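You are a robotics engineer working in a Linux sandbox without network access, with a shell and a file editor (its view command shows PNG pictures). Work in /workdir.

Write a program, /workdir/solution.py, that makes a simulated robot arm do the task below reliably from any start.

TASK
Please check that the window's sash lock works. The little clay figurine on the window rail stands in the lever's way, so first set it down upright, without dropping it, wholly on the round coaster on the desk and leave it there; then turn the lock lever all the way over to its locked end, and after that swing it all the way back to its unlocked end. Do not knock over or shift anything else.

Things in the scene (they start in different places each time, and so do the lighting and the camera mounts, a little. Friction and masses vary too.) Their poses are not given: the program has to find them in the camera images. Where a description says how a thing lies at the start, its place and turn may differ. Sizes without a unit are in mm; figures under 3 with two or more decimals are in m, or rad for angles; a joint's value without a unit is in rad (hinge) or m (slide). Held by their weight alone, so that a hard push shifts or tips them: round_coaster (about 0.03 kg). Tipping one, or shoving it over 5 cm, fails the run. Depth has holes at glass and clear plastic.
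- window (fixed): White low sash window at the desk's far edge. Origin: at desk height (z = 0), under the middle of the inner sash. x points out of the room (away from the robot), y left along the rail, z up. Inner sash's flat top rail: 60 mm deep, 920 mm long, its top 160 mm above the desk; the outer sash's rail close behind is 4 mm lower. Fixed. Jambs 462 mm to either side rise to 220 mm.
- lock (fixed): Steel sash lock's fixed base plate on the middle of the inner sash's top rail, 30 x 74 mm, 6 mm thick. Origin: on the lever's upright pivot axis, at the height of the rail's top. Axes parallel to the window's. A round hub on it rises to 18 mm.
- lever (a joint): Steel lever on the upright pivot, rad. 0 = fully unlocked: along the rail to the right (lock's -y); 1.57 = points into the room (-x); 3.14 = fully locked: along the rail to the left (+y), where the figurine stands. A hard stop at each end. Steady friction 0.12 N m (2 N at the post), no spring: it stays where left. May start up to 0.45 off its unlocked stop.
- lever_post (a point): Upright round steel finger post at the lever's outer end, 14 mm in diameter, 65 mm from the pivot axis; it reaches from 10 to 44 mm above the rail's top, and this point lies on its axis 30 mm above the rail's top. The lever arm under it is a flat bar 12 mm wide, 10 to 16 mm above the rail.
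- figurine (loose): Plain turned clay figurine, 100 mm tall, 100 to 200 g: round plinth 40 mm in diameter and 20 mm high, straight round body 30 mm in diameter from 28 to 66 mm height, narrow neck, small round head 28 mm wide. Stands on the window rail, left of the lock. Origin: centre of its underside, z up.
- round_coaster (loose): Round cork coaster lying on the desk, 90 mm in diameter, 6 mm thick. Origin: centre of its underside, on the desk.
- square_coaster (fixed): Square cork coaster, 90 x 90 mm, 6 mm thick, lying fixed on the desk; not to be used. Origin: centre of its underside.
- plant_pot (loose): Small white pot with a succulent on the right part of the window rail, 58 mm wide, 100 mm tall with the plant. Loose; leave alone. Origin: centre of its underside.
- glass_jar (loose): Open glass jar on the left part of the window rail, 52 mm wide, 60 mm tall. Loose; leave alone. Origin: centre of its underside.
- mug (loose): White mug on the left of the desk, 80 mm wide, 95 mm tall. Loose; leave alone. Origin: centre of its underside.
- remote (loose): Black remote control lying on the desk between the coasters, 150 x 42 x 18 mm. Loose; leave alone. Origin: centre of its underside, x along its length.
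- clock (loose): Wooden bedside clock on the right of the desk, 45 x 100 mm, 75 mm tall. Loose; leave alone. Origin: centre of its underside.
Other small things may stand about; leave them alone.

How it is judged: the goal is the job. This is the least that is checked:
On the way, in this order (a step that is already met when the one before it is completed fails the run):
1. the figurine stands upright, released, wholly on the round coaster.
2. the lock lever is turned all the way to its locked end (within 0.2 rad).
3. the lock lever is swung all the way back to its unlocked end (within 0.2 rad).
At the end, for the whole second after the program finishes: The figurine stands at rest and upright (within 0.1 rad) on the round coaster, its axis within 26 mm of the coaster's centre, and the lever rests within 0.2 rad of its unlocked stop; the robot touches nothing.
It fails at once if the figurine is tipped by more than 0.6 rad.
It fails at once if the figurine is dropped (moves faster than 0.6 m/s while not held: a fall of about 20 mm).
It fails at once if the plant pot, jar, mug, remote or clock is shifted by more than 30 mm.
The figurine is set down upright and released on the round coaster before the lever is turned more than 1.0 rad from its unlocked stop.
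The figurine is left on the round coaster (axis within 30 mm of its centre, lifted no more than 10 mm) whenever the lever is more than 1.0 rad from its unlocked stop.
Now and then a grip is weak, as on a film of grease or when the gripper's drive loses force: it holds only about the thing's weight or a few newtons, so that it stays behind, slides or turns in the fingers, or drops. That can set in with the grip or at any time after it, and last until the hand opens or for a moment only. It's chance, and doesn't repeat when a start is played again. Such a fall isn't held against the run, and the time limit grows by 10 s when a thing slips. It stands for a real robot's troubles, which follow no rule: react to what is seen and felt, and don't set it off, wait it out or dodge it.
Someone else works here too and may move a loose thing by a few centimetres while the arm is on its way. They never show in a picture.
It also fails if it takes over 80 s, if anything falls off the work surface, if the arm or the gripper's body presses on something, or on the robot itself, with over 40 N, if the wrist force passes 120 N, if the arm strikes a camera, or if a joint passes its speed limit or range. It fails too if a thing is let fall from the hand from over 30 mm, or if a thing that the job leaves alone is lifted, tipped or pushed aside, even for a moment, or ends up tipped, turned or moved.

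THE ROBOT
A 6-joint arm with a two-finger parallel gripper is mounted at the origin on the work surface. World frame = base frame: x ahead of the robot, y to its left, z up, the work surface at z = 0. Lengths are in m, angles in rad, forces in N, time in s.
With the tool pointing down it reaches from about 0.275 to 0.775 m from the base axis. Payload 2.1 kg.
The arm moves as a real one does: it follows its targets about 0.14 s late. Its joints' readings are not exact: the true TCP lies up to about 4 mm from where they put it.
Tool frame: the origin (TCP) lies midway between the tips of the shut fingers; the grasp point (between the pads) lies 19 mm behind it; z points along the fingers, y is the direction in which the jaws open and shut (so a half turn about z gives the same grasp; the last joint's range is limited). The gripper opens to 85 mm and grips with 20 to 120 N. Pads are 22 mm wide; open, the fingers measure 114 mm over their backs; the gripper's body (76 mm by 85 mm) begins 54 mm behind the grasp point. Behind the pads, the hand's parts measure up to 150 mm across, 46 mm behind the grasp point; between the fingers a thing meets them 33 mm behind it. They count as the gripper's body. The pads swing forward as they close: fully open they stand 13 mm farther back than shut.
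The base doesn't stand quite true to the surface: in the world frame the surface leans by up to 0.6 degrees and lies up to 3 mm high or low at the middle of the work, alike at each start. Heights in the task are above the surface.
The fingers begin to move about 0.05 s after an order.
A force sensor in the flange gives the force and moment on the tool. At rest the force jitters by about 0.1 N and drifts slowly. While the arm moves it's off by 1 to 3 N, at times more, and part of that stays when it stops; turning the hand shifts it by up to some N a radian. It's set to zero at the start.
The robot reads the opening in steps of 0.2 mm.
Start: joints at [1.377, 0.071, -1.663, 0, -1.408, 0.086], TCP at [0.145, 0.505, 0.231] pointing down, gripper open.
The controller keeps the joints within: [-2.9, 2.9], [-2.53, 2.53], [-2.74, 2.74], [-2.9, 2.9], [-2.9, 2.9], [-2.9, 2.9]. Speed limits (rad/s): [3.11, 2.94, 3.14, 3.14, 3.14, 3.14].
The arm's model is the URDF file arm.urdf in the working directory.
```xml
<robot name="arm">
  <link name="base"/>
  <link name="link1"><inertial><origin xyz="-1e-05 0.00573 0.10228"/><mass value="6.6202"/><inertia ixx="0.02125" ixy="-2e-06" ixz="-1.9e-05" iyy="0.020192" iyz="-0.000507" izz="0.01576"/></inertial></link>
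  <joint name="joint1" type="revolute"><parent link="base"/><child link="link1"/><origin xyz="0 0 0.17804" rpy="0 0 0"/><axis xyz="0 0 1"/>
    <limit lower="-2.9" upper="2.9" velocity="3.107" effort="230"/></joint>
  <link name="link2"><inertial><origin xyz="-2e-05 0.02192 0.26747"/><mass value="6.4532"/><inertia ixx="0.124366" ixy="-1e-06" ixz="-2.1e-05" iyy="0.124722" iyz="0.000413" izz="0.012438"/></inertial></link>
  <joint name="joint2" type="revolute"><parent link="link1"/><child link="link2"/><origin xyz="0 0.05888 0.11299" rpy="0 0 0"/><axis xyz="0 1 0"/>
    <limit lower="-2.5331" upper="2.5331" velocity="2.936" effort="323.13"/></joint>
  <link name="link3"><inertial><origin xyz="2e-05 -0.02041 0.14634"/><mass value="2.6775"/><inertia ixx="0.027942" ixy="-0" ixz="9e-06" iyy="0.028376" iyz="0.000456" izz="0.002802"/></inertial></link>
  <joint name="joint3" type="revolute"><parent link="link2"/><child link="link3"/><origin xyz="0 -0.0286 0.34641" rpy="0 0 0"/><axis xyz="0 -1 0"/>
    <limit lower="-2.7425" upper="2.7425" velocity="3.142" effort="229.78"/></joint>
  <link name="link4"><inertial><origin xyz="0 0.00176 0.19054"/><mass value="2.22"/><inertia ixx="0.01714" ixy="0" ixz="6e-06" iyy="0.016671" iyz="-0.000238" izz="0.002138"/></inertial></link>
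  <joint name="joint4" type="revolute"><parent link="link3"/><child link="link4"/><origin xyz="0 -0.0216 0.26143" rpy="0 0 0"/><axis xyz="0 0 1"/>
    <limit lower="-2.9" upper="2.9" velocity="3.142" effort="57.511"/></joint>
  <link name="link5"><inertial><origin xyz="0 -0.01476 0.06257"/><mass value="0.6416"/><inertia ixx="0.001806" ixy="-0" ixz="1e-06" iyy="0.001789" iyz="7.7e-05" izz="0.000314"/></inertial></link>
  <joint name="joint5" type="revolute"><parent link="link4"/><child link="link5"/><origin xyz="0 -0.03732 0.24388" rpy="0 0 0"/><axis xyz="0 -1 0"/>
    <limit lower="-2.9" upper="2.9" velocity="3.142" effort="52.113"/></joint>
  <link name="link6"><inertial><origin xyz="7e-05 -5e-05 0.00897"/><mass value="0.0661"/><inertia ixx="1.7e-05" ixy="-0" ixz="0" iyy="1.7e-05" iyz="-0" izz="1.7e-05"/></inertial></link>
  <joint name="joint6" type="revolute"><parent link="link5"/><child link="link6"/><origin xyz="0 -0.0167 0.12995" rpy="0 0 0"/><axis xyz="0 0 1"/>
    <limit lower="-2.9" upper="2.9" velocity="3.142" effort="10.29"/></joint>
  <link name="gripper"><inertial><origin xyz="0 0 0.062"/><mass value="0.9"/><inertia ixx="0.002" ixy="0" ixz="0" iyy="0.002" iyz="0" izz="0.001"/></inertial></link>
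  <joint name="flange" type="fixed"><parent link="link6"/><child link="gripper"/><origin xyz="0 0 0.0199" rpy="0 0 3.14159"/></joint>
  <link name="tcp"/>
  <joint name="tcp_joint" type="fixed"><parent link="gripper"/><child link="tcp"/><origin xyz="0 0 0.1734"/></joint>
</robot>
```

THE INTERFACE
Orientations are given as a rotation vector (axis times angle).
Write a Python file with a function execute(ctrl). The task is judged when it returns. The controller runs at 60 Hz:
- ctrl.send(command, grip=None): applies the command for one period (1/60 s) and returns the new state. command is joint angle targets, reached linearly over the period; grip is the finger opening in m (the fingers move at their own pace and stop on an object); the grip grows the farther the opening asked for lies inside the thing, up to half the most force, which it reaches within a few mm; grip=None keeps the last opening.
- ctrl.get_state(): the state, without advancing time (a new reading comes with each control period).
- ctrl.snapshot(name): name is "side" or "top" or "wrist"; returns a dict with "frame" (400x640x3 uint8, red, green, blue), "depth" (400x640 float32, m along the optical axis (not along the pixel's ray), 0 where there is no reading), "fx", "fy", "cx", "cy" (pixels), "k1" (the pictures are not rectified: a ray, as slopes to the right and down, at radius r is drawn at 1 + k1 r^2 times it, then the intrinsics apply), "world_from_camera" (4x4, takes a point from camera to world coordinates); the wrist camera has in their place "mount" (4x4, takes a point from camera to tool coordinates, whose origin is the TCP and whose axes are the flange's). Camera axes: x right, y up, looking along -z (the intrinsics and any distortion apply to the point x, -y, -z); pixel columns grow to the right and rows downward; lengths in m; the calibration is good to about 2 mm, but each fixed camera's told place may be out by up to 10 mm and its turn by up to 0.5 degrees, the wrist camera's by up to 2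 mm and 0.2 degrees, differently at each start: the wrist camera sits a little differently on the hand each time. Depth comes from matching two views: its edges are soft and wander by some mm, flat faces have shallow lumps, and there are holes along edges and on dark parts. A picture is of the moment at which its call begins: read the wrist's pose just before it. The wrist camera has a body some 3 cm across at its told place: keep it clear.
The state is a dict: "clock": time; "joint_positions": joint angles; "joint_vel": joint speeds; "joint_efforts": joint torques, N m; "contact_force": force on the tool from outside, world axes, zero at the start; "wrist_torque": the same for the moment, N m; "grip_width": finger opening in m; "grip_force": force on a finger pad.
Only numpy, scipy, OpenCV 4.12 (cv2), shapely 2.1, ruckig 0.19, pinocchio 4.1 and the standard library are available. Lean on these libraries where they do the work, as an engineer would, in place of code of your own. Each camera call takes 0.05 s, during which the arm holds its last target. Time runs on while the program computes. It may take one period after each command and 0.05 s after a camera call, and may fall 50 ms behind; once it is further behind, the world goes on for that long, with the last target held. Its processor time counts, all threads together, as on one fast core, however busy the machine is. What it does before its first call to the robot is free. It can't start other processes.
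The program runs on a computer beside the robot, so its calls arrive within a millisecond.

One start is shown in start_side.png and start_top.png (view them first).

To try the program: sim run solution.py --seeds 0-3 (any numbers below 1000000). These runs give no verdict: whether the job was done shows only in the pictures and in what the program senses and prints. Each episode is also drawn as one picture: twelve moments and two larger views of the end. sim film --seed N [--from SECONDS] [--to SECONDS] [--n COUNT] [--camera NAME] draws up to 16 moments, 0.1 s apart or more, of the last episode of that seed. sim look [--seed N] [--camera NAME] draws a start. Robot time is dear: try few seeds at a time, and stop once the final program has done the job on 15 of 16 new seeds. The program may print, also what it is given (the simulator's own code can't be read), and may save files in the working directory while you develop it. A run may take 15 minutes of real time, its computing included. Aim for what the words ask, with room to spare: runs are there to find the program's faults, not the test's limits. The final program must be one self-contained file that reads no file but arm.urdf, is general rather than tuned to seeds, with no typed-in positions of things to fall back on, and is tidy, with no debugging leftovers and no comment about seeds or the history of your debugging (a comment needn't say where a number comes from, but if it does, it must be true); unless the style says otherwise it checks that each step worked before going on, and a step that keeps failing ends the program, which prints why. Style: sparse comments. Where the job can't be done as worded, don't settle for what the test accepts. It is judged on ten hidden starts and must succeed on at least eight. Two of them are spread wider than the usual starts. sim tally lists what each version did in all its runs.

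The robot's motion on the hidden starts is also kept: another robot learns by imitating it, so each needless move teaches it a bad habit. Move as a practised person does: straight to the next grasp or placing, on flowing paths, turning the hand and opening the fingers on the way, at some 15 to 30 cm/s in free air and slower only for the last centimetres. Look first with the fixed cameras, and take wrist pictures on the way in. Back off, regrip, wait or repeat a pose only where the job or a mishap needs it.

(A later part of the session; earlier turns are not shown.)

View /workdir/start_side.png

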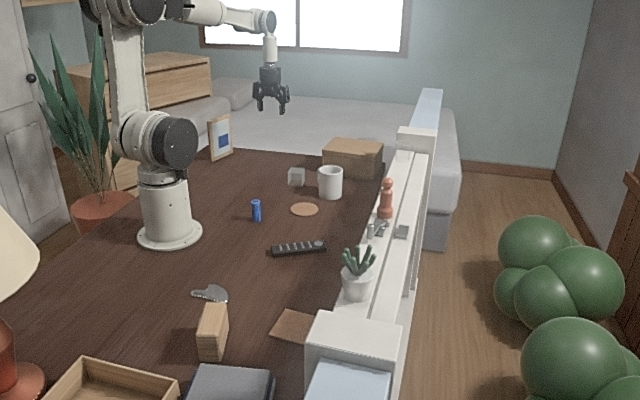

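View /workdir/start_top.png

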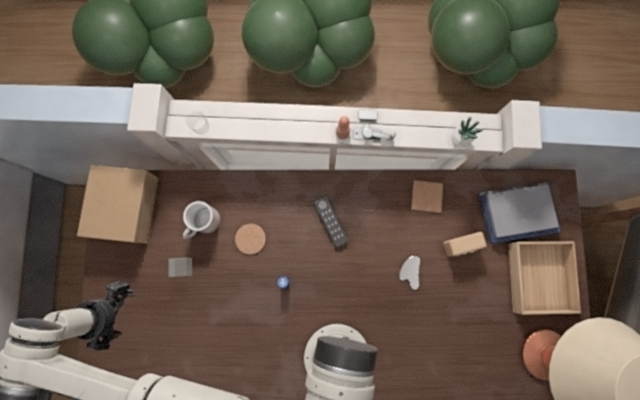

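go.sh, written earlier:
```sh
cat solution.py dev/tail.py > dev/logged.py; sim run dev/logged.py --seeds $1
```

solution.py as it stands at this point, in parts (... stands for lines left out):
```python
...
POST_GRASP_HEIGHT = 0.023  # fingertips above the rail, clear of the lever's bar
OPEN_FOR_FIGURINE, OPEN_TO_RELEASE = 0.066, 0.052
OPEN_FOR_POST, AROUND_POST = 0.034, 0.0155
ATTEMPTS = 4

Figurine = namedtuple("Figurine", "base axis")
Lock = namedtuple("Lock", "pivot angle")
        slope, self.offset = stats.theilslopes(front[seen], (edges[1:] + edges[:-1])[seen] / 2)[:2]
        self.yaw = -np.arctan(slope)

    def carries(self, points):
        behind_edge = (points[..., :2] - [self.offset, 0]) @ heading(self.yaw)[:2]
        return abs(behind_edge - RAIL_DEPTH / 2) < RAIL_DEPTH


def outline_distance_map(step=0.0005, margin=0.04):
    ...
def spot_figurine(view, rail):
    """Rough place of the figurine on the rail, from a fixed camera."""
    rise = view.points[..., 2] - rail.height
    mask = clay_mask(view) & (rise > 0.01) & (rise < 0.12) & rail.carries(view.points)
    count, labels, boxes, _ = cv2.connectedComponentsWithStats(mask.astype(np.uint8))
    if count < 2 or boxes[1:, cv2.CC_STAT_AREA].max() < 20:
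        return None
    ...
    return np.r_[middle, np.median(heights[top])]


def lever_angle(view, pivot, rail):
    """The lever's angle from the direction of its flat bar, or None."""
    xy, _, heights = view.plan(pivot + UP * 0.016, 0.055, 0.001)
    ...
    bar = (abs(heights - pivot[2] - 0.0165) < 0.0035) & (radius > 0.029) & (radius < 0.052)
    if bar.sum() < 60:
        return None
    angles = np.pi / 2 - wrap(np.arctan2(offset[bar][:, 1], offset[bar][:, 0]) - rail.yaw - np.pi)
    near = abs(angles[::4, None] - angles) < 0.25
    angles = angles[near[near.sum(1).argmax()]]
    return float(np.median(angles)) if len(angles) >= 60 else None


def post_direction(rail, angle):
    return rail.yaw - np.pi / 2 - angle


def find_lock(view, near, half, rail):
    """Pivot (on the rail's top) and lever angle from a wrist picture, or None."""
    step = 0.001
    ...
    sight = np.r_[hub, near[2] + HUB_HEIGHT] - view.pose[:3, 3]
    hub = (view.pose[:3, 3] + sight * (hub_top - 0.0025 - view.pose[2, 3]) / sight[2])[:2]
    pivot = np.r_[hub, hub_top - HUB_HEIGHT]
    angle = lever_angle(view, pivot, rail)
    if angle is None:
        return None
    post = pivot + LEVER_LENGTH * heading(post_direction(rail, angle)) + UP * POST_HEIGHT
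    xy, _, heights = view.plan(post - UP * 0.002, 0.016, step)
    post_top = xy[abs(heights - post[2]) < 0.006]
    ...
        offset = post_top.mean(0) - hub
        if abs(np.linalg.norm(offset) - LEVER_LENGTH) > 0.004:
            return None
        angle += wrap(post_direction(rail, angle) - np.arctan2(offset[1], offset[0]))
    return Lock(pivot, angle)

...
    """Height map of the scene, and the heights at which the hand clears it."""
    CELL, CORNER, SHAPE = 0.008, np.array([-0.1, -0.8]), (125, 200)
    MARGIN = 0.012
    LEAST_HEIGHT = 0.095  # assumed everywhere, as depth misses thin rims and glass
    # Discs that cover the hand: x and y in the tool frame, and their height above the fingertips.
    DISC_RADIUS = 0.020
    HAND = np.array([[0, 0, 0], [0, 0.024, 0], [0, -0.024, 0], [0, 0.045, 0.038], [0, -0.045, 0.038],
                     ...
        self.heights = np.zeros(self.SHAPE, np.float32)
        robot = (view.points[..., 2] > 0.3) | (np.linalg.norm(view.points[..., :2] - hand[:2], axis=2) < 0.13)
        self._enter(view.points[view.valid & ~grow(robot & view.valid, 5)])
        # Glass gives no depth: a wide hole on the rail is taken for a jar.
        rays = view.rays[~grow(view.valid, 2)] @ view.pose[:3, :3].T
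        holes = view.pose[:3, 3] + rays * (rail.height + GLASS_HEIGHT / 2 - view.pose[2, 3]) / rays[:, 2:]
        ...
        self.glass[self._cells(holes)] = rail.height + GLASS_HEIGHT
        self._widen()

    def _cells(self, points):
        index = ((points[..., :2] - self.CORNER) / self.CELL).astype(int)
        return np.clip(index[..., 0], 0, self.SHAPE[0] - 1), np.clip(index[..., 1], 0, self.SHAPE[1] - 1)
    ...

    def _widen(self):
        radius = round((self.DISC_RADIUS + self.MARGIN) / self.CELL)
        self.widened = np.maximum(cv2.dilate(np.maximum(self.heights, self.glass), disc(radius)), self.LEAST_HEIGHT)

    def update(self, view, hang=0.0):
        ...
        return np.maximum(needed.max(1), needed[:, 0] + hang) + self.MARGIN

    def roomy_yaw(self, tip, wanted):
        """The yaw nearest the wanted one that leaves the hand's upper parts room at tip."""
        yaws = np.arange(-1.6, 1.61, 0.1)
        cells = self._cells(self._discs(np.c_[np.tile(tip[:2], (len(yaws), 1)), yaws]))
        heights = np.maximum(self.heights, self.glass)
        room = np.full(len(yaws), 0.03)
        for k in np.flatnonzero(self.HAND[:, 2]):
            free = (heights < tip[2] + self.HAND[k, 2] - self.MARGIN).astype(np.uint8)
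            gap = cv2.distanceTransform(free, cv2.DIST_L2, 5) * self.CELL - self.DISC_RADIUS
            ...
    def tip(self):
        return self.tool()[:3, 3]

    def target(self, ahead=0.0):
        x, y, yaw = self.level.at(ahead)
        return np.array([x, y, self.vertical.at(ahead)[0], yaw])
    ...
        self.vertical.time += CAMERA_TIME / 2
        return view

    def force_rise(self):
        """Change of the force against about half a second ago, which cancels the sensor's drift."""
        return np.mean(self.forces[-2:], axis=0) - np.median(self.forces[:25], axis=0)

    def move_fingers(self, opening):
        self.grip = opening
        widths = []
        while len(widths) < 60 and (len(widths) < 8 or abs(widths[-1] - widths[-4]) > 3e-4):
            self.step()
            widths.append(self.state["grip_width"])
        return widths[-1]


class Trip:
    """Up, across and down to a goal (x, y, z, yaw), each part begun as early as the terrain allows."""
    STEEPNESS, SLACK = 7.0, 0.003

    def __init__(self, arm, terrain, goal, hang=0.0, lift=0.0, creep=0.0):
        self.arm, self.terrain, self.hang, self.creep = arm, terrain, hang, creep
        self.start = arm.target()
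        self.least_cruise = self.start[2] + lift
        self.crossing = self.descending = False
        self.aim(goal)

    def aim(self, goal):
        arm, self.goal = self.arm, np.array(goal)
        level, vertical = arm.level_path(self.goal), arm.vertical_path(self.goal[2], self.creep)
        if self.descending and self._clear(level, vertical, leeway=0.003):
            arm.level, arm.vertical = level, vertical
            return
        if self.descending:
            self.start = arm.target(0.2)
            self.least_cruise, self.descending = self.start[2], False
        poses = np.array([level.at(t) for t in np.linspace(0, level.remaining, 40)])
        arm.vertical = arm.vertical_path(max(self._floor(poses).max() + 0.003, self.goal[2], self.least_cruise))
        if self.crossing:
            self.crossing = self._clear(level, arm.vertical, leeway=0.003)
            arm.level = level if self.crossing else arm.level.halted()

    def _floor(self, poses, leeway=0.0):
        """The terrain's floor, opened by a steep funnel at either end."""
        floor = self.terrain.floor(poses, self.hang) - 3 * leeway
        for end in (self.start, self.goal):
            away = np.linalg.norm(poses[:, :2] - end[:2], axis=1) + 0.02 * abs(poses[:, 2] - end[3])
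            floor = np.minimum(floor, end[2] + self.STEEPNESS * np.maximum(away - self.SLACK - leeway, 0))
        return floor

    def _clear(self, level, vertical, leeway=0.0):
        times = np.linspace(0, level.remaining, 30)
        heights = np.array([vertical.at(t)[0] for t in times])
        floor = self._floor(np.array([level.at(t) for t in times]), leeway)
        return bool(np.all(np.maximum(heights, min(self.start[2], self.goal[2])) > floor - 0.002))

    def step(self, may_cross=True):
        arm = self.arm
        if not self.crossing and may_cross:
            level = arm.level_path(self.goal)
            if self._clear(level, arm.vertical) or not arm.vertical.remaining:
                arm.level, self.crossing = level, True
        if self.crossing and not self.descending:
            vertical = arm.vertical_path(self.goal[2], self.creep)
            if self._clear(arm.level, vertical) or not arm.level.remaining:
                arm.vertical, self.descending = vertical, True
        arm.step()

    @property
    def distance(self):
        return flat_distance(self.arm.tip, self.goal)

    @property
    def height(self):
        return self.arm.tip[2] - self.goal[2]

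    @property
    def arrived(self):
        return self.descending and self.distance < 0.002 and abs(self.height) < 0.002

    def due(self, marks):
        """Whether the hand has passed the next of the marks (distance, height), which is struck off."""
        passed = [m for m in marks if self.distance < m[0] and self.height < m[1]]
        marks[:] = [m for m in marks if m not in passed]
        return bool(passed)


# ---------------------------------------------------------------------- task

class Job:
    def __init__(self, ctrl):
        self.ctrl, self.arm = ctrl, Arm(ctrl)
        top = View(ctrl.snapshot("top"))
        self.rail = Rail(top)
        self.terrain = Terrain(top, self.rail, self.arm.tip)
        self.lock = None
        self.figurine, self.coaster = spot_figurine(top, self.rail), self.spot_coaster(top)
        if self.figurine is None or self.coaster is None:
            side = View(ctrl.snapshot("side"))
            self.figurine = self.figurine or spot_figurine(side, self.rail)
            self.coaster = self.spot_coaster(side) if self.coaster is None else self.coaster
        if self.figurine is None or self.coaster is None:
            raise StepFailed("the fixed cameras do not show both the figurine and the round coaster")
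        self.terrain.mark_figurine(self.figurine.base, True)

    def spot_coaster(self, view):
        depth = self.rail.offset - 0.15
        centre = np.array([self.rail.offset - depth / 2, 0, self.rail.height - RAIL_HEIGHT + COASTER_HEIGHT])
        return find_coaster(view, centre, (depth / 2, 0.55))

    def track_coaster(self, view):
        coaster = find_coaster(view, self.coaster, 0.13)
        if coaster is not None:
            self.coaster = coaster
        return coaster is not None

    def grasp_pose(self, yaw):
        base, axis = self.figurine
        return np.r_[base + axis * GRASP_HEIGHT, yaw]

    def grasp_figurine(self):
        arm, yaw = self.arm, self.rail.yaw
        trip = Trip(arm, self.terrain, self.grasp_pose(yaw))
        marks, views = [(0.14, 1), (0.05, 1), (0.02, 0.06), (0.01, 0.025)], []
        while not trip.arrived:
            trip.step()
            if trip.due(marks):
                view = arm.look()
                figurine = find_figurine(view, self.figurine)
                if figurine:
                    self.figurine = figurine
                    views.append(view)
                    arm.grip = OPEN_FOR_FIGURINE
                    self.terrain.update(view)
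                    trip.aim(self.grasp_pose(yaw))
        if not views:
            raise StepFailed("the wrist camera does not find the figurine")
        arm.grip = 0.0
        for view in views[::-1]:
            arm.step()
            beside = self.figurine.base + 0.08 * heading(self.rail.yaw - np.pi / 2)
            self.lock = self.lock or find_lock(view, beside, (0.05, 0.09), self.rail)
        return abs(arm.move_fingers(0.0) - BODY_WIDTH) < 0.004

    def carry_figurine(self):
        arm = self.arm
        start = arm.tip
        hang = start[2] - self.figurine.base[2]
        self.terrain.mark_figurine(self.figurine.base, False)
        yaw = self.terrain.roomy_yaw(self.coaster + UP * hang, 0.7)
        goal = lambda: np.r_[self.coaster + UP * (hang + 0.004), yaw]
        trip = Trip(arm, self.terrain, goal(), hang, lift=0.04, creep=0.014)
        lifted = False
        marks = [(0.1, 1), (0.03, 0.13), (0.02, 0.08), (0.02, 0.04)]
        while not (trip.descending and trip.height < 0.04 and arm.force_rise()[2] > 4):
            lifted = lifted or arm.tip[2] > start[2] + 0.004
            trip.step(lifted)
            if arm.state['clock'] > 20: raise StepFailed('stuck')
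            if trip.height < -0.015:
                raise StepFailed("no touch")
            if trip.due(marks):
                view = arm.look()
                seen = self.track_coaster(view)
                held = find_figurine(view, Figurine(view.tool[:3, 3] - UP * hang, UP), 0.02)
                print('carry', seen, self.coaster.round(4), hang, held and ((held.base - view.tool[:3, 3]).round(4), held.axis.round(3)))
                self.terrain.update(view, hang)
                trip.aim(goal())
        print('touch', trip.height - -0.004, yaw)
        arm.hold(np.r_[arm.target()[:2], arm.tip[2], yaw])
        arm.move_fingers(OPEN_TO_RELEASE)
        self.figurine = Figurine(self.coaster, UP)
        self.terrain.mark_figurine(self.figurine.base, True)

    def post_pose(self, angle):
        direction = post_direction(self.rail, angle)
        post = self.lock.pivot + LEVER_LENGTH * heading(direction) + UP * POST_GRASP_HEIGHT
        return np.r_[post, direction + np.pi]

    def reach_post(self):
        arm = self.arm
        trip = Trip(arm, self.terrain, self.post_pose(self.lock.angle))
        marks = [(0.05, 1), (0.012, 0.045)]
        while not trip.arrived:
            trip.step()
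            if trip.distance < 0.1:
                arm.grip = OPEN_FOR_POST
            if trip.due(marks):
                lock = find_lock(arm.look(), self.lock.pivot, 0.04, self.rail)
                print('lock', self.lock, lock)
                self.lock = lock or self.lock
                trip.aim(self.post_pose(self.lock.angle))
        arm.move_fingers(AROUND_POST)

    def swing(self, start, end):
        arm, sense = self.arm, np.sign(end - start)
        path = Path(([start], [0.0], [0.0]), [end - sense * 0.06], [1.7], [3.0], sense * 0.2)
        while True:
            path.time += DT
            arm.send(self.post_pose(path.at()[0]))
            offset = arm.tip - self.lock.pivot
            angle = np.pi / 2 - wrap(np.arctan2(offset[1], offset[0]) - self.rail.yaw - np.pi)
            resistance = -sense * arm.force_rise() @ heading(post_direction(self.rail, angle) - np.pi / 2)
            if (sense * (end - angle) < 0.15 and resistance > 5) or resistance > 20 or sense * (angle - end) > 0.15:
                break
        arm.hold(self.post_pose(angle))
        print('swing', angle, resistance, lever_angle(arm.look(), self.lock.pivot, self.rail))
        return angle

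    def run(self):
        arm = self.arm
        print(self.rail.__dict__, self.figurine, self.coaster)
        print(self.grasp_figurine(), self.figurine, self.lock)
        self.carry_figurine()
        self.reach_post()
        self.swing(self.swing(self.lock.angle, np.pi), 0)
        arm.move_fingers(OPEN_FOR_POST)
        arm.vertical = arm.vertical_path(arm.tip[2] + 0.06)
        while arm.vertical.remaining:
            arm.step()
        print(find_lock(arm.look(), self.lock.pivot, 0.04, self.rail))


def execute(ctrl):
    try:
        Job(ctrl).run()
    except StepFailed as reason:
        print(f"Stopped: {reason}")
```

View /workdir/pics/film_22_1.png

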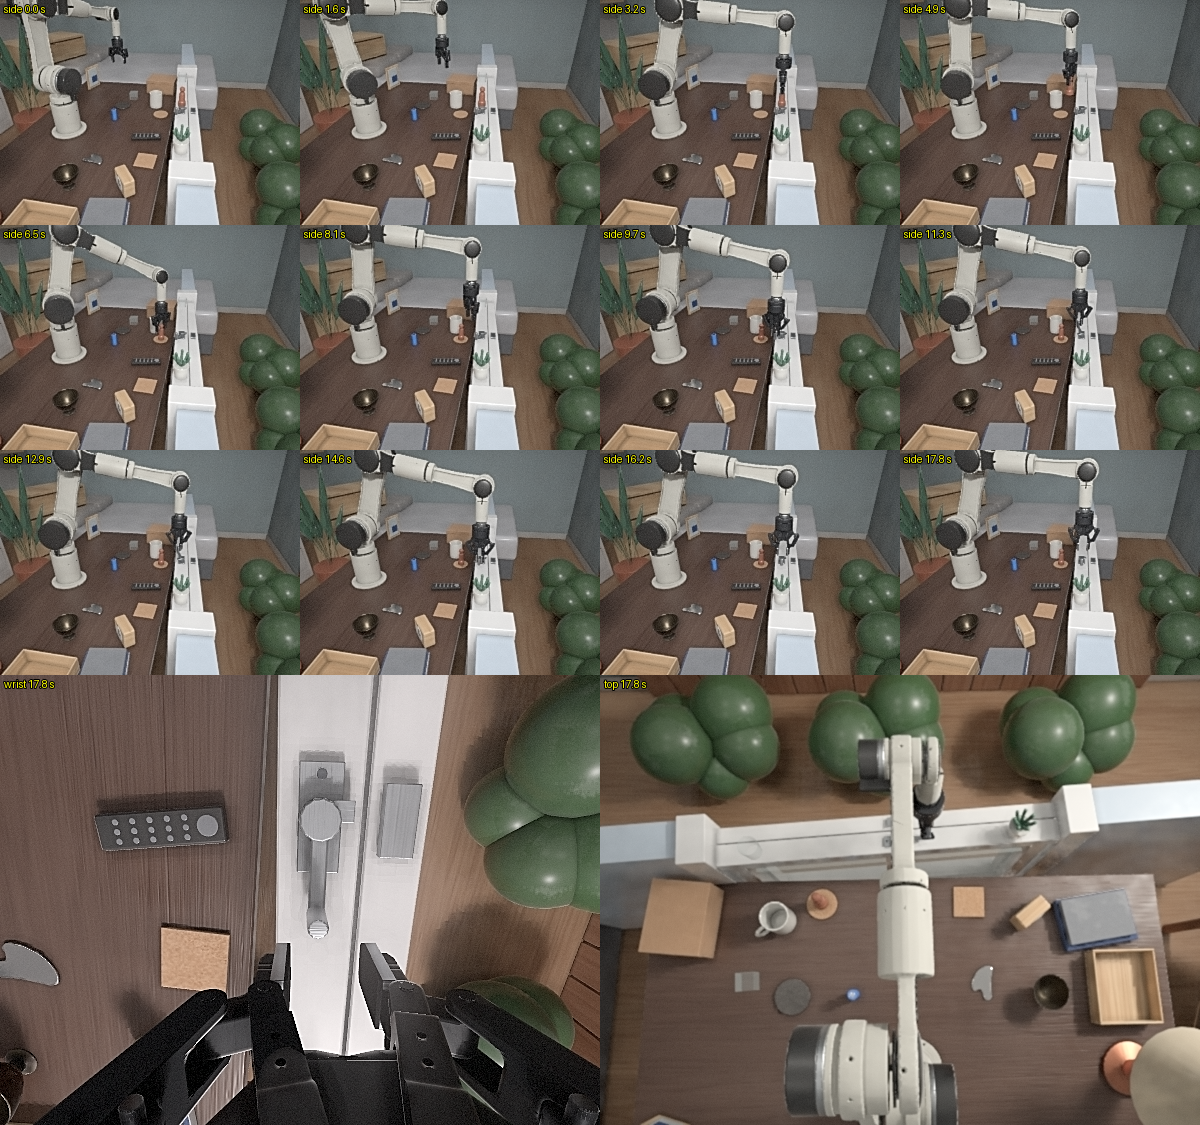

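```bash
cd /workdir; python3 - <<'E'
s=open('solution.py').read()
def rep(a,b):
    global s
    assert a in s,a
    s=s.replace(a,b)
rep("    LEAST_HEIGHT = 0.095  # assumed everywhere, as depth misses thin rims and glass\n","")
rep("np.maximum(cv2.dilate(np.maximum(self.heights, self.glass), disc(radius)), self.LEAST_HEIGHT)","cv2.dilate(np.maximum(self.heights, self.glass), disc(radius))")
a=s.index("        # Glass gives no depth");b=s.index("    def _cells")
s=s[:a]+'''        # Glass gives no depth: a wide hole on the desk or the rail is taken for a jar.
        self.glass = np.zeros(self.SHAPE, np.float32)
        eye, rays = view.pose[:3, 3], view.rays[~grow(view.valid, 2)] @ view.pose[:3, :3].T
        on_desk, on_rail = (eye + rays * (z + GLASS_HEIGHT / 2 - eye[2]) / rays[:, 2:] for z in (0, rail.height))
        self.glass[self._cells(on_desk)] = GLASS_HEIGHT
        self.glass[self._cells(on_rail[rail.behind_edge(on_rail) > 0.01])] = rail.height + GLASS_HEIGHT
        self._widen()

'''+s[b:]
rep('''    def carries(self, points):
        behind_edge = (points[..., :2] - [self.offset, 0]) @ heading(self.yaw)[:2]
        return abs(behind_edge - RAIL_DEPTH / 2) < RAIL_DEPTH
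''','''    def behind_edge(self, points):
        return (points[..., :2] - [self.offset, 0]) @ heading(self.yaw)[:2]

    def lever_direction(self, angle):
        return self.yaw - np.pi / 2 - angle

    def lever_angle(self, offset):
        """The angle of a lever that points along the offset from its pivot."""
        return np.pi / 2 - wrap(np.arctan2(offset[..., 1], offset[..., 0]) - self.yaw - np.pi)
''')
rep("& rail.carries(view.points)","\n    mask &= abs(rail.behind_edge(view.points) - RAIL_DEPTH / 2) < RAIL_DEPTH")
s=s.replace("(rise < 0.12) \n","(rise < 0.12)\n")
rep("np.pi / 2 - wrap(np.arctan2(offset[bar][:, 1], offset[bar][:, 0]) - rail.yaw - np.pi)","rail.lever_angle(offset[bar])")
rep('''def post_direction(rail, angle):
    return rail.yaw - np.pi / 2 - angle


''','')
rep("heading(post_direction(rail, angle))","heading(rail.lever_direction(angle))")
rep("angle += wrap(post_direction(rail, angle) - np.arctan2(offset[1], offset[0]))","angle = rail.lever_angle(offset)")
rep("def lever_angle(view, pivot, rail)","def find_lever(view, pivot, rail)")
rep("angle = lever_angle(view, pivot, rail)","angle = find_lever(view, pivot, rail)")
rep("yaws = np.arange(-1.6, 1.61, 0.1)","yaws = np.arange(-1.6, 1.61, 0.05)")
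rep("for k in np.flatnonzero(self.HAND[:, 2]):","for k in range(1, len(self.HAND)):")
rep("leaves the hand's upper parts room","leaves the hand room")
a=s.index("class Trip:")
s=s[:a]+'''class Trip:
    """Up, across and down to a goal (x, y, z, yaw), each part begun as early as the terrain allows."""
    STEEPNESS, SLACK = 7.0, 0.003
    LAST_DROP = 0.03
    LEAST_HEIGHT = 0.11  # kept away from the goal, as depth misses thin rims
    LOOK_RANGE, LOOK_INTERVAL = 0.15, 0.25

    def __init__(self, arm, terrain, goal, hang=0.0, lift=0.0, creep=0.0):
        self.arm, self.terrain, self.hang, self.creep = arm, terrain, hang, creep
        self.start = arm.target()
        self.least_cruise = self.start[2] + lift
        self.crossing = self.descending = False
        self.began, self.looked = arm.clock, -np.inf
        self.aim(goal)

    def aim(self, goal):
        arm, self.goal = self.arm, np.array(goal)
        level, vertical = arm.level_path(self.goal), arm.vertical_path(self.goal[2], self.creep)
        if self.descending and self._clear(level, vertical, leeway=0.003):
            arm.level, arm.vertical = level, vertical
            return
        if self.descending:
            self.start, self.least_cruise, self.descending = arm.target(0.2), 0.0, False
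        poses = np.array([level.at(t) for t in np.linspace(0, level.remaining, 40)])
        arm.vertical = arm.vertical_path(max(self._floor(poses).max() + 0.003, self.goal[2], self.least_cruise))
        if self.crossing:
            self.crossing = self._clear(level, arm.vertical, leeway=0.003)
            arm.level = level if self.crossing else arm.level.halted()

    def _floor(self, poses, leeway=0.0):
        """The terrain's floor, opened by a steep funnel at either end."""
        far = np.linalg.norm(poses[:, :2] - self.goal[:2], axis=1) > 0.06
        least = np.maximum(far * (self.LEAST_HEIGHT + self.hang), self.goal[2] + self.LAST_DROP)
        floor = np.maximum(self.terrain.floor(poses, self.hang), least) - 3 * leeway
        for end in (self.start, self.goal):
            away = np.linalg.norm(poses[:, :2] - end[:2], axis=1) + 0.02 * abs(poses[:, 2] - end[3])
            floor = np.minimum(floor, end[2] + self.STEEPNESS * np.maximum(away - self.SLACK - leeway, 0))
        return floor

    def _clear(self, level, vertical, leeway=0.0):
        times = np.linspace(0, level.remaining, 30)
        heights = np.array([vertical.at(t)[0] for t in times])
        floor = self._floor(np.array([level.at(t) for t in times]), leeway)
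        return bool(np.all(np.maximum(heights, min(self.start[2], self.goal[2])) > floor - 0.002))

    def step(self, may_cross=True):
        arm = self.arm
        if arm.clock > self.began + 12:
            raise StepFailed("the hand does not get to its goal")
        if not self.crossing and may_cross:
            level = arm.level_path(self.goal)
            if self._clear(level, arm.vertical) or not arm.vertical.remaining:
                arm.level, self.crossing = level, True
        if self.crossing and not self.descending:
            vertical = arm.vertical_path(self.goal[2], self.creep)
            if self._clear(arm.level, vertical) or not arm.level.remaining:
                arm.vertical, self.descending = vertical, True
        arm.step()

    @property
    def distance(self):
        return flat_distance(self.arm.tip, self.goal)

    @property
    def height(self):
        return self.arm.tip[2] - self.goal[2]

    @property
    def arrived(self):
        settled = self.descending and self.arm.level.remaining < 0.05
        return settled and self.distance < 0.003 and abs(self.height) < 0.003

    def glance(self, within=LOOK_RANGE):
        """A wrist picture if one is due on the way in, else None."""
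        if self.distance > within or self.arm.clock < self.looked + self.LOOK_INTERVAL:
            return None
        self.looked = self.arm.clock
        return self.arm.look()


# ---------------------------------------------------------------------- task

class Job:
    HOVER = 0.06  # the hand stays this far above a goal until the wrist camera has seen it

    def __init__(self, ctrl):
        self.ctrl, self.arm = ctrl, Arm(ctrl)
        top = View(ctrl.snapshot("top"))
        self.rail = Rail(top)
        self.terrain = Terrain(top, self.rail, self.arm.tip)
        self.figurine, self.coaster = spot_figurine(top, self.rail), self.spot_coaster(top)
        if self.figurine is None or self.coaster is None:
            side = View(ctrl.snapshot("side"))
            self.figurine = self.figurine or spot_figurine(side, self.rail)
            self.coaster = self.spot_coaster(side) if self.coaster is None else self.coaster
        if self.figurine is None or self.coaster is None:
            raise StepFailed("the fixed cameras do not show both the figurine and the round coaster")
        self.lock = None
        self.near_lock = self.figurine.base + LEVER_LENGTH * heading(self.rail.lever_direction(0))

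    def spot_coaster(self, view):
        depth = self.rail.offset - 0.15
        centre = np.array([self.rail.offset - depth / 2, 0, self.rail.height - RAIL_HEIGHT + COASTER_HEIGHT])
        return find_coaster(view, centre, (depth / 2, 0.55))

    def track_coaster(self, view):
        coaster = find_coaster(view, self.coaster, 0.13)
        if coaster is not None:
            self.coaster = coaster
        return coaster is not None

    def track_lock(self, view):
        near, half = (self.lock.pivot, 0.04) if self.lock else (self.near_lock, (0.05, 0.1))
        lock = find_lock(view, near, half, self.rail)
        self.lock = lock or self.lock
        return lock is not None

    def approach(self, pose, observe, opening):
        """Brings the empty hand to pose(), which observe(view) corrects on the way in."""
        arm, seen = self.arm, False
        trip = Trip(arm, self.terrain, pose() + [0, 0, self.HOVER, 0])
        while not trip.arrived:
            trip.step()
            if arm.force_rise()[2] > 15:
                arm.rise(0.04)
                return False
            view = trip.glance() if trip.height > 0.012 or not seen else None
            if view and observe(view):
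                seen, arm.grip = True, opening
                trip.aim(pose())
        return seen

    def grasp_figurine(self):
        arm, views = self.arm, []
        self.terrain.mark_figurine(self.figurine.base, False)
        yaw = self.terrain.roomy_yaw(self.figurine.base + UP * GRASP_HEIGHT, self.rail.yaw)
        self.terrain.mark_figurine(self.figurine.base, True)

        def observe(view):
            figurine = find_figurine(view, self.figurine)
            if figurine:
                self.figurine = figurine
                self.terrain.update(view)
                views.append(view)
            return figurine is not None

        if not self.approach(lambda: np.r_[self.figurine.base + self.figurine.axis * GRASP_HEIGHT, yaw],
                             observe, OPEN_FOR_FIGURINE):
            return False
        arm.grip = 0.0
        while views and not self.lock:
            arm.step()
            self.track_lock(views.pop())
        return abs(arm.move_fingers(0.0) - BODY_WIDTH) < 0.005

    def in_hand(self, view, hang):
        """Where the held figurine's underside is from the fingertips, or None."""
        tip = view.tool[:3, 3]
        figurine = find_figurine(view, Figurine(tip - UP * hang, UP), 0.02)
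        print('   hand', round(self.arm.clock, 2), figurine and (figurine.base - tip, figurine.axis[:2]), self.coaster)  # DEBUG
        return None if figurine is None else figurine.base - tip

    def carry_figurine(self):
        """Lifts the figurine and stands it on the coaster, or back in its place if it does not follow."""
        arm, terrain, home = self.arm, self.terrain, self.figurine.base
        start = arm.target()
        hang = first_hang = arm.tip[2] - home[2]
        terrain.mark_figurine(home, False)
        planned, seen, lifted, returning = self.coaster, False, False, False
        yaw = terrain.roomy_yaw(planned + UP * hang, 0.7)

        def goal():
            if returning:
                return np.r_[start[:2], home[2] + hang + TOUCH_GAP, start[3]]
            return np.r_[self.coaster + UP * (hang + (TOUCH_GAP if seen else self.HOVER)), yaw]

        trip = Trip(arm, terrain, goal(), hang, lift=0.045, creep=TOUCH_SPEED)
        while not (trip.descending and (arm.force_rise()[2] > 4 or trip.height < -2 * TOUCH_GAP)):
            trip.step(may_cross=lifted)
            if arm.state["grip_width"] < 0.012:
                return False
            if not lifted and arm.tip[2] < start[2] + 0.003:
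                continue
            view = trip.glance(np.inf) if trip.height > 0.012 or not (seen and lifted) else None
            if not view:
                continue
            offset = self.in_hand(view, hang)
            if offset is not None:
                hang = trip.hang = -offset[2]
            if not lifted:
                lifted, returning = True, hang > first_hang + 0.002
            elif not returning and trip.distance < trip.LOOK_RANGE:
                seen = self.track_coaster(view) or seen
                terrain.update(view, hang)
                if flat_distance(self.coaster, planned) > 0.015:
                    planned = self.coaster
                    yaw = terrain.roomy_yaw(planned + UP * hang, yaw)
            trip.aim(goal())
        arm.hold(np.r_[arm.target()[:2], arm.tip[2], arm.target()[3]])
        print('   touch', trip.height + TOUCH_GAP, yaw, arm.force_rise())  # DEBUG
        if not (seen or returning):
            raise StepFailed("the wrist camera does not find the round coaster")
        self.figurine = Figurine(arm.tip - UP * hang, UP)
        arm.move_fingers(OPEN_TO_RELEASE)
        return not returning

    def stands_on_coaster(self):
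        """Checks the released figurine as the hand starts to rise."""
        arm, released = self.arm, self.arm.tip[2]
        arm.vertical = arm.vertical_path(released + 0.1)
        while arm.tip[2] < released + 0.004:
            arm.step()
        view = arm.look()
        figurine = find_figurine(view, self.figurine, 0.04)
        self.track_coaster(view)
        self.figurine = figurine or self.figurine
        self.terrain.mark_figurine(self.figurine.base, True)
        print('   placed', figurine and (figurine.base - self.coaster, figurine.axis))  # DEBUG
        return (figurine is not None and figurine.axis[2] > np.cos(0.08)
                and flat_distance(figurine.base, self.coaster) < COASTER_RADIUS - PLINTH_RADIUS - 0.006)

    def refind_figurine(self):
        arm = self.arm
        arm.halt()
        arm.move_fingers(OPEN_FOR_FIGURINE)
        figurine = find_figurine(arm.look(), self.figurine)
        if figurine is None or figurine.axis[2] < np.cos(0.15):
            raise StepFailed("the figurine is lost")
        self.figurine = figurine

    def move_figurine(self):
        for _ in range(ATTEMPTS):
            if self.grasp_figurine() and self.carry_figurine() and self.stands_on_coaster():
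                return
            print("The figurine is not on the coaster yet; taking it again.")
            self.refind_figurine()
        raise StepFailed("the figurine could not be stood on the round coaster")

    def post_pose(self, angle=None):
        """The hand astride the post, jaws across the lever, camera above the pivot."""
        lock = self.lock or Lock(self.near_lock, 0.0)
        direction = self.rail.lever_direction(lock.angle if angle is None else angle)
        post = lock.pivot + LEVER_LENGTH * heading(direction) + UP * POST_GRASP_HEIGHT
        return np.r_[post, direction + np.pi]

    def swing(self, end):
        """Leads the post round until the lever's hard stop is felt; tells whether the lever is seen there."""
        arm, pivot = self.arm, self.lock.pivot
        start = self.rail.lever_angle(arm.target()[:3] - pivot)
        sense = 1.0 if end > np.pi / 2 else -1.0
        path = Path(([start], [0.0], [0.0]), [end - sense * 0.04], [1.8], [4.0], sense * 0.2)
        pad_forces = []
        while True:
            path.time += DT
            arm.send(self.post_pose(path.at()[0]))
            angle = self.rail.lever_angle(arm.tip - pivot)
            to_go = sense * (end - angle)
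            pad_forces.append(arm.state["grip_force"])
            at_stop = to_go < 0.12 and pad_forces[-1] > np.median(pad_forces) + 1.5
            if at_stop or to_go < -0.15 or np.linalg.norm(arm.force_rise()) > 25:
                break
        arm.hold(self.post_pose(angle))
        seen = find_lever(arm.look(), pivot, self.rail)
        print('   swing', angle, at_stop, seen)  # DEBUG
        self.lock = Lock(pivot, angle if seen is None else seen)
        return seen is not None and abs(seen - end) < LEVER_TOLERANCE

    def release_post(self):
        self.arm.move_fingers(OPEN_FOR_POST)
        self.arm.rise(0.055)
        return self.track_lock(self.arm.look())

    def turn_lever(self, end, name, holding):
        """Turns the lever to an end and stays at its post."""
        for _ in range(ATTEMPTS):
            if not holding and self.approach(self.post_pose, self.track_lock, OPEN_FOR_POST):
                holding = self.arm.move_fingers(AROUND_POST) < AROUND_POST + 0.004
            if holding and self.swing(end):
                return
            holding = False
            self.release_post()
        raise StepFailed(f"the lever could not be turned to its {name} end")

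    def run(self):
        self.move_figurine()
        self.turn_lever(np.pi, "locked", holding=False)
        for attempt in range(ATTEMPTS):
            self.turn_lever(0.0, "unlocked", holding=attempt == 0)
            if self.release_post() and abs(self.lock.angle) < LEVER_TOLERANCE:
                print('   end', self.lock)  # DEBUG
                print("The figurine stands on the coaster; the lock was locked and unlocked again.")
                return
        raise StepFailed("the lever is not seen resting at its unlocked end")


def execute(ctrl):
    try:
        Job(ctrl).run()
    except StepFailed as reason:
        print(f"Stopped: {reason}.")
'''
rep("ATTEMPTS = 4\n","TOUCH_GAP, TOUCH_SPEED = 0.0025, 0.011\nLEVER_TOLERANCE = 0.12\nATTEMPTS = 4\n")
rep('''    def target(self, ahead''','''    @property
    def clock(self):
        return self.state["clock"]

    def target(self, ahead''')
rep('''    def force_rise(self):''','''    def halt(self):
        self.level, self.vertical = self.level.halted(), self.vertical.halted()

    def rise(self, height):
        self.level, self.vertical = self.level.halted(), self.vertical_path(self.tip[2] + height)
        while self.vertical.remaining:
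            self.step()

    def force_rise(self):''')
rep("""        widths = []
        while len(widths) < 60 and (len(widths) < 8 or abs(widths[-1] - widths[-4]) > 3e-4):
            self.step()
            widths.append(self.state["grip_width"])
        return widths[-1]""","""        widths = []
        while len(widths) < 60:
            self.step()
            widths.append(self.state["grip_width"])
            if abs(widths[-1] - opening) < 0.002 or (len(widths) > 8 and abs(widths[-1] - widths[-3]) < 3e-4):
                break
        return widths[-1]""")
open('solution.py','w').write(s)
E
sh dev/go.sh 3-10 | grep -v drawn | cut -c1-230
```

```text
seed 3: ran (17.68 s)
  peaks (forces smoothed over 0.04 s; joint_speed as a share of its limit): {'wrist_N': 12.62, 'joint_speed': 0.63}; upsets: ['round_coaster was moved 25 mm at 5.4 s']
  printed:
       hand 4.45 (array([-0.0007,  0.0002, -0.0529]), array([ 0.0077, -0.0037])) [ 0.4309 -0.2169  0.013 ]
       hand 4.7 (array([-0.0002,  0.0003, -0.0531]), array([ 0.0019, -0.0037])) [ 0.4309 -0.2169  0.013 ]
       hand 4.95 (array([-0.0003,  0.0003, -0.0531]), array([ 0.0032, -0.0073])) [ 0.4309 -0.2169  0.013 ]
       hand 5.2 (array([-0.0005,  0.0001, -0.053 ]), array([ 0.0064, -0.0051])) [ 0.4309 -0.2169  0.013 ]
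       hand 5.45 (array([-0.0001, -0.0004, -0.053 ]), array([0.0004, 0.0033])) [ 0.4309 -0.2169  0.013 ]
       hand 5.7 (array([-0.0003, -0.0003, -0.053 ]), array([0.0041, 0.0012])) [ 0.4309 -0.2169  0.013 ]
       hand 5.95 (array([-0.0003,  0.0001, -0.0531]), array([ 0.0043, -0.0017])) [ 0.4193 -0.1877  0.0079]
       hand 6.2 (array([-0.0004, -0.0001, -0.0531]), array([0.0051, 0.0022])) [ 0.4181 -0.1886  0.0081]
       hand 6.45 (array([-0.    , -0.0001, -0.053 ]), array([-0.0014, -0.0002])) [ 0.418  -0.1888  0.0082]
       touch 0.000490871482279579 0.700000000000002 [-0.645  -0.0536  4.6571]
       placed (array([-0.0002, -0.0005,  0.0004]), array([-0.0002,  0.0004,  1.    ]))
       swing 3.1527170774981674 True 3.134251005404557
       swing -0.005323772429733253 True 0.014635487899020028
       end Lock(pivot=array([ 0.594 , -0.0504,  0.1638]), angle=0.0007796018241208458)
    The figurine stands on the coaster; the lock was locked and unlocked again.
    data/r_3024.pkl gaps [] min held width 0.027251
seed 4: ran (18.54 s, 0.07 s of it while the program computed)
  peaks (forces smoothed over 0.04 s; joint_speed as a share of its limit): {'wrist_N': 14.16, 'joint_speed': 0.62}
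  printed:
       hand 4.59 (array([-0.0008,  0.0001, -0.0526]), array([ 0.0102, -0.004 ])) [ 0.4235 -0.2694  0.0035]
       hand 4.84 (array([-0.0005,  0.0004, -0.0527]), array([ 0.0058, -0.0077])) [ 0.4235 -0.2694  0.0035]
       hand 5.09 (array([-0.0005,  0.0001, -0.0527]), array([ 0.0072, -0.0023])) [ 0.4235 -0.2694  0.0035]
       hand 5.34 (array([-0.0007, -0.    , -0.0526]), array([ 0.0087, -0.002 ])) [ 0.4235 -0.2694  0.0035]
       hand 5.59 (array([-0.0006,  0.0002, -0.0526]), array([ 0.0081, -0.0073])) [ 0.4235 -0.2694  0.0035]
       hand 5.84 (array([-0.0003, -0.0001, -0.0526]), array([ 0.0041, -0.0016])) [ 0.4235 -0.2694  0.0035]
       hand 6.09 (array([-0.0002, -0.0001, -0.0527]), array([ 0.0017, -0.0014])) [ 0.4349 -0.2743  0.0042]
       hand 6.34 (array([-0.0006, -0.0001, -0.0525]), array([ 0.0087, -0.0008])) [ 0.4362 -0.2713  0.0046]
       hand 6.59 (array([-0.0003, -0.0001, -0.0527]), array([ 0.0036, -0.0022])) [ 0.4338 -0.2725  0.0049]
       hand 6.84 (array([-0.0004, -0.0001, -0.0525]), array([ 0.0048, -0.0012])) [ 0.4337 -0.2726  0.0051]
       touch 0.0007397613362546663 0.700000000000002 [-1.0186  0.3693  5.4803]
       placed (array([ 0.0001, -0.0003,  0.0005]), array([-0.0009,  0.0021,  1.    ]))
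       swing 3.1535044088309103 True 3.1429129038339694
       swing -0.020719909702177297 True -0.006816945355386572
       end Lock(pivot=array([ 0.6257, -0.0381,  0.1614]), angle=-0.00477189497268693)
    The figurine stands on the coaster; the lock was locked and unlocked again.
    data/r_ba38.pkl gaps [] min held width 0.02748
seed 5: ran (18.0 s)
  peaks (forces smoothed over 0.04 s; joint_speed as a share of its limit): {'wrist_N': 14.05, 'joint_speed': 0.62}
  printed:
       hand 4.3 (array([-0.0007, -0.0005, -0.053 ]), array([0.0101, 0.0038])) [ 0.4028 -0.2435 -0.007 ]
       hand 4.55 (array([-0.0003, -0.0003, -0.053 ]), array([ 0.0042, -0.0021])) [ 0.4028 -0.2435 -0.007 ]
       hand 4.8 (array([-0.0007, -0.0002, -0.053 ]), array([ 0.0101, -0.0059])) [ 0.4028 -0.2435 -0.007 ]
       hand 5.05 (array([-0.0002, -0.0004, -0.053 ]), array([0.0028, 0.0005])) [ 0.4028 -0.2435 -0.007 ]
       hand 5.3 (array([ 0.    , -0.0006, -0.053 ]), array([0.0014, 0.0017])) [ 0.4028 -0.2435 -0.007 ]
       hand 5.55 (array([ 0.0002, -0.0004, -0.053 ]), array([-0.0033,  0.0022])) [ 0.4028 -0.2435 -0.007 ]
       hand 5.8 (array([ 0.0004, -0.0004, -0.053 ]), array([-0.001 ,  0.0014])) [ 0.4028 -0.2435 -0.007 ]
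       hand 6.05 (array([-0.0001, -0.0005, -0.053 ]), array([0.0056, 0.0002])) [ 0.4028 -0.2435 -0.007 ]
       hand 6.3 (array([-0.    , -0.0004, -0.0529]), array([ 0.0044, -0.0034])) [ 0.4081 -0.2416  0.0068]
       hand 6.55 (array([ 0.0003, -0.0005, -0.053 ]), array([-0.    , -0.0007])) [ 0.408  -0.2417  0.0068]
       touch 0.00024278562339056153 0.700000000000002 [-1.1311  0.3839  4.3879]
       placed (array([-0.    , -0.0008,  0.0002]), array([-0.0055,  0.0034,  1.    ]))
       swing 3.1283795315303267 True 3.086583512493188
       swing 0.00649350147998895 True 0.020260275981105913
       end Lock(pivot=array([ 0.622 , -0.0045,  0.1629]), angle=-0.0012286389586000368)
    The figurine stands on the coaster; the lock was locked and unlocked again.
    data/r_6f0e.pkl gaps [] min held width 0.027251
seed 6: ran (17.32 s, 0.05 s of it while the program computed)
  peaks (forces smoothed over 0.04 s; joint_speed as a share of its limit): {'wrist_N': 14.47, 'joint_speed': 0.62}
  printed:
       hand 4.35 (array([-0.0006, -0.0003, -0.0527]), array([ 0.0076, -0.0061])) [0.4312 0.206  0.0075]
       hand 4.6 (array([-0.0002, -0.    , -0.0528]), array([ 0.001 , -0.0126])) [0.4312 0.206  0.0075]
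       hand 4.85 (array([-0.0005, -0.0005, -0.0528]), array([ 0.0055, -0.0033])) [0.4312 0.206  0.0075]
       hand 5.1 (array([-0.    , -0.0002, -0.0528]), array([ 0.002 , -0.0064])) [0.4312 0.206  0.0075]
       hand 5.35 (array([ 0.0002, -0.0007, -0.0527]), array([-0.0007,  0.0009])) [0.4345 0.2102 0.0106]
       hand 5.6 (array([-0.0001, -0.0005, -0.0529]), array([ 0.006 , -0.0019])) [0.4365 0.2106 0.0106]
       hand 5.85 (array([ 0.0001, -0.0003, -0.0526]), array([ 0.0026, -0.0048])) [0.4367 0.2095 0.0108]
       touch 0.001000605842984168 0.700000000000002 [-1.1312 -0.1215  4.7483]
       placed (array([ 0.0006, -0.0007,  0.0006]), array([-0.0048,  0.0034,  1.    ]))
       swing 3.152758328280129 True 3.1182269092585684
       swing 0.021113013936346015 True 0.028256109199499946
       end Lock(pivot=array([0.6134, 0.0147, 0.1645]), angle=0.02531663995549316)
    The figurine stands on the coaster; the lock was locked and unlocked again.
    data/r_f83b.pkl gaps [] min held width 0.027251
seed 7: ran (16.78 s)
  peaks (forces smoothed over 0.04 s; joint_speed as a share of its limit): {'wrist_N': 13.91, 'joint_speed': 0.62}
  printed:
       hand 4.12 (array([-0.0008,  0.0003, -0.0528]), array([0.0141, 0.0029])) [0.4591 0.2234 0.0098]
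       hand 4.37 (array([-0.0005,  0.0004, -0.0529]), array([0.0088, 0.0011])) [0.4591 0.2234 0.0098]
       hand 4.62 (array([-0.0005,  0.0005, -0.0528]), array([ 0.0076, -0.0002])) [0.4591 0.2234 0.0098]
       hand 4.87 (array([-0.0004,  0.0005, -0.0529]), array([0.0042, 0.0012])) [0.4605 0.227  0.0111]
       hand 5.12 (array([-0.0005, -0.    , -0.0527]), array([0.0031, 0.0071])) [0.4611 0.226  0.011 ]
       hand 5.37 (array([-0.0005, -0.0003, -0.0528]), array([0.003, 0.011])) [0.4605 0.2258 0.0109]
       hand 5.62 (array([-0.0006,  0.0001, -0.0528]), array([0.0053, 0.0065])) [0.4604 0.2258 0.011 ]
       touch 0.00024962408105835615 0.700000000000002 [-0.7379 -0.3181  6.6796]
       placed (array([-0.0002, -0.0004,  0.0004]), array([0.0018, 0.0052, 1.    ]))
       swing 3.162679932348055 True 3.170928957319386
       swing -0.012784605927148363 True 0.02400705046619578
       end Lock(pivot=array([0.6186, 0.1347, 0.1649]), angle=0.013939213390306904)
    The figurine stands on the coaster; the lock was locked and unlocked again.
    data/r_3192.pkl gaps [] min held width 0.027251
seed 8: ran (18.85 s)
  peaks (forces smoothed over 0.04 s; joint_speed as a share of its limit): {'wrist_N': 14.35, 'joint_speed': 0.62}; upsets: ['round_coaster was moved 16 mm at 5.6 s']
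  printed:
       hand 4.27 (array([-0.0007,  0.0003, -0.053 ]), array([0.0072, 0.0056])) [0.3793 0.1885 0.0096]
       hand 4.52 (array([-0.0004,  0.0006, -0.053 ]), array([ 0.0035, -0.0004])) [0.3793 0.1885 0.0096]
       hand 4.77 (array([-0.0006,  0.0006, -0.053 ]), array([0.0044, 0.0009])) [0.3793 0.1885 0.0096]
       hand 5.02 (array([-0.0008,  0.0008, -0.053 ]), array([ 0.0053, -0.0009])) [0.3793 0.1885 0.0096]
       hand 5.27 (array([-0.0006,  0.0006, -0.053 ]), array([-0.0011,  0.0005])) [0.3793 0.1885 0.0096]
       hand 5.52 (array([-0.0006,  0.0004, -0.0529]), array([-0.0016,  0.0011])) [0.3766 0.1938 0.0109]
       hand 5.77 (array([-0.0004,  0.0001, -0.0531]), array([-0.0017,  0.0045])) [0.3773 0.1939 0.011 ]
       hand 6.02 (array([-0.0007,  0.0002, -0.0529]), array([-0.0003,  0.0037])) [0.386  0.2064 0.0111]
       hand 6.48 (array([-0.0005,  0.    , -0.053 ]), array([0.0006, 0.0074])) [0.3857 0.2062 0.0111]
       hand 6.73 (array([-0.0004,  0.0006, -0.053 ]), array([-0.0033, -0.0016])) [0.3857 0.2062 0.0111]
       hand 6.98 (array([-0.0005,  0.0001, -0.053 ]), array([-0.0017,  0.0048])) [0.3858 0.2064 0.0112]
       touch 1.4597784981083047e-05 0.700000000000002 [-0.7107 -0.3221  6.156 ]
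       placed (array([-0.001 , -0.0004,  0.    ]), array([-0.0021, -0.0012,  1.    ]))
       swing 3.1715599606930516 True 3.183852845797791
       swing -0.026640361482133557 True -0.0036905131782924983
       end Lock(pivot=array([0.6042, 0.0133, 0.1647]), angle=0.005332145452325854)
    The figurine stands on the coaster; the lock was locked and unlocked again.
    data/r_460a.pkl gaps [] min held width 0.027251
seed 9: ran (19.32 s)
  peaks (forces smoothed over 0.04 s; joint_speed as a share of its limit): {'wrist_N': 11.9, 'joint_speed': 0.62}; upsets: ['round_coaster was moved 22 mm at 6.2 s']
  printed:
       hand 4.32 (array([-0.0002, -0.0001, -0.0531]), array([ 0.0001, -0.0079])) [ 0.4521 -0.245   0.0088]
       hand 4.57 (array([ 0.    , -0.0001, -0.053 ]), array([-0.0029, -0.0058])) [ 0.4521 -0.245   0.0088]
       hand 4.82 (array([ 0.    , -0.0003, -0.0531]), array([-0.0022, -0.0037])) [ 0.4521 -0.245   0.0088]
       hand 5.07 (array([ 0.    , -0.0003, -0.0531]), array([ 0.0001, -0.0069])) [ 0.4521 -0.245   0.0088]
       hand 5.32 (array([-0.    , -0.0004, -0.053 ]), array([-0.0005, -0.0068])) [ 0.4521 -0.245   0.0088]
       hand 5.57 (array([-0.0001,  0.0001, -0.0531]), array([ 0.0045, -0.0128])) [ 0.4521 -0.245   0.0088]
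       hand 5.82 (array([ 0.0001, -0.0003, -0.053 ]), array([-0.0034, -0.0036])) [ 0.4521 -0.245   0.0088]
       hand 6.07 (array([ 0.0004, -0.0003, -0.0532]), array([-0.0033, -0.0036])) [ 0.4469 -0.2509  0.011 ]
       hand 6.32 (array([-0.0002,  0.0001, -0.0531]), array([ 0.0069, -0.0126])) [ 0.4475 -0.2457  0.0108]
       hand 6.57 (array([-0.0001, -0.    , -0.0529]), array([ 0.0079, -0.0116])) [ 0.4284 -0.262   0.0107]
       hand 6.82 (array([-0.0001,  0.0001, -0.0531]), array([ 0.0099, -0.0125])) [ 0.4265 -0.2599  0.0104]
       hand 7.07 (array([-0.0002, -0.0002, -0.0528]), array([ 0.0113, -0.0102])) [ 0.4269 -0.2594  0.0101]
       hand 7.32 (array([ 0.0002, -0.0003, -0.0531]), array([ 0.004 , -0.0041])) [ 0.4261 -0.2598  0.0101]
       touch -0.0007985621296788142 0.700000000000002 [-0.6684  0.3619  4.0195]
       placed (array([-0.0005, -0.0004, -0.0005]), array([-0.0026,  0.0016,  1.    ]))
       swing 3.1326678883704107 True 3.091245029731196
       swing -0.004479880541720327 True 0.004402378952245822
       end Lock(pivot=array([0.6291, 0.046 , 0.1667]), angle=-0.003514244582888182)
    The figurine stands on the coaster; the lock was locked and unlocked again.
    data/r_fe3e.pkl gaps [] min held width 0.027251
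seed 10: ran (18.1 s, 0.05 s of it while the program computed)
  peaks (forces smoothed over 0.04 s; joint_speed as a share of its limit): {'wrist_N': 14.96, 'joint_speed': 0.62}
  printed:
       hand 4.77 (array([-0.0007,  0.0011, -0.053 ]), array([0.009 , 0.0033])) [ 0.4351 -0.2081  0.0034]
       hand 5.02 (array([-0.0004,  0.0012, -0.053 ]), array([0.0017, 0.0016])) [ 0.4351 -0.2081  0.0034]
       hand 5.27 (array([-0.0008,  0.0013, -0.0529]), array([0.0051, 0.0016])) [ 0.4351 -0.2081  0.0034]
       hand 5.52 (array([-0.0007,  0.0009, -0.0529]), array([0.0017, 0.0065])) [ 0.4351 -0.2081  0.0034]
       hand 5.77 (array([-0.0008,  0.0008, -0.0529]), array([-0.002 ,  0.0036])) [ 0.4351 -0.2081  0.0034]
       hand 6.02 (array([-0.0007,  0.0005, -0.0529]), array([-0.0039,  0.0053])) [ 0.4351 -0.2081  0.0034]
       hand 6.27 (array([-0.0007,  0.0005, -0.0529]), array([-0.0041,  0.0034])) [ 0.4365 -0.2098  0.007 ]
       hand 6.52 (array([-0.0009,  0.0004, -0.0529]), array([-0.0036,  0.0037])) [ 0.4368 -0.2094  0.007 ]
       touch 5.04715126700187e-05 0.700000000000002 [-0.9283 -0.0873  9.0012]
       placed (array([-0.0007,  0.0004,  0.0001]), array([-0.0036,  0.0037,  1.    ]))
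       swing 3.1714116225269633 True 3.2056951544256513
       swing -0.03830043240092351 True -0.007582964309428064
       end Lock(pivot=array([ 0.622 , -0.1344,  0.1623]), angle=-0.005312624783538666)
    The figurine stands on the coaster; the lock was locked and unlocked again.
    data/r_514d.pkl gaps [] min held width 0.02748
8 run
```

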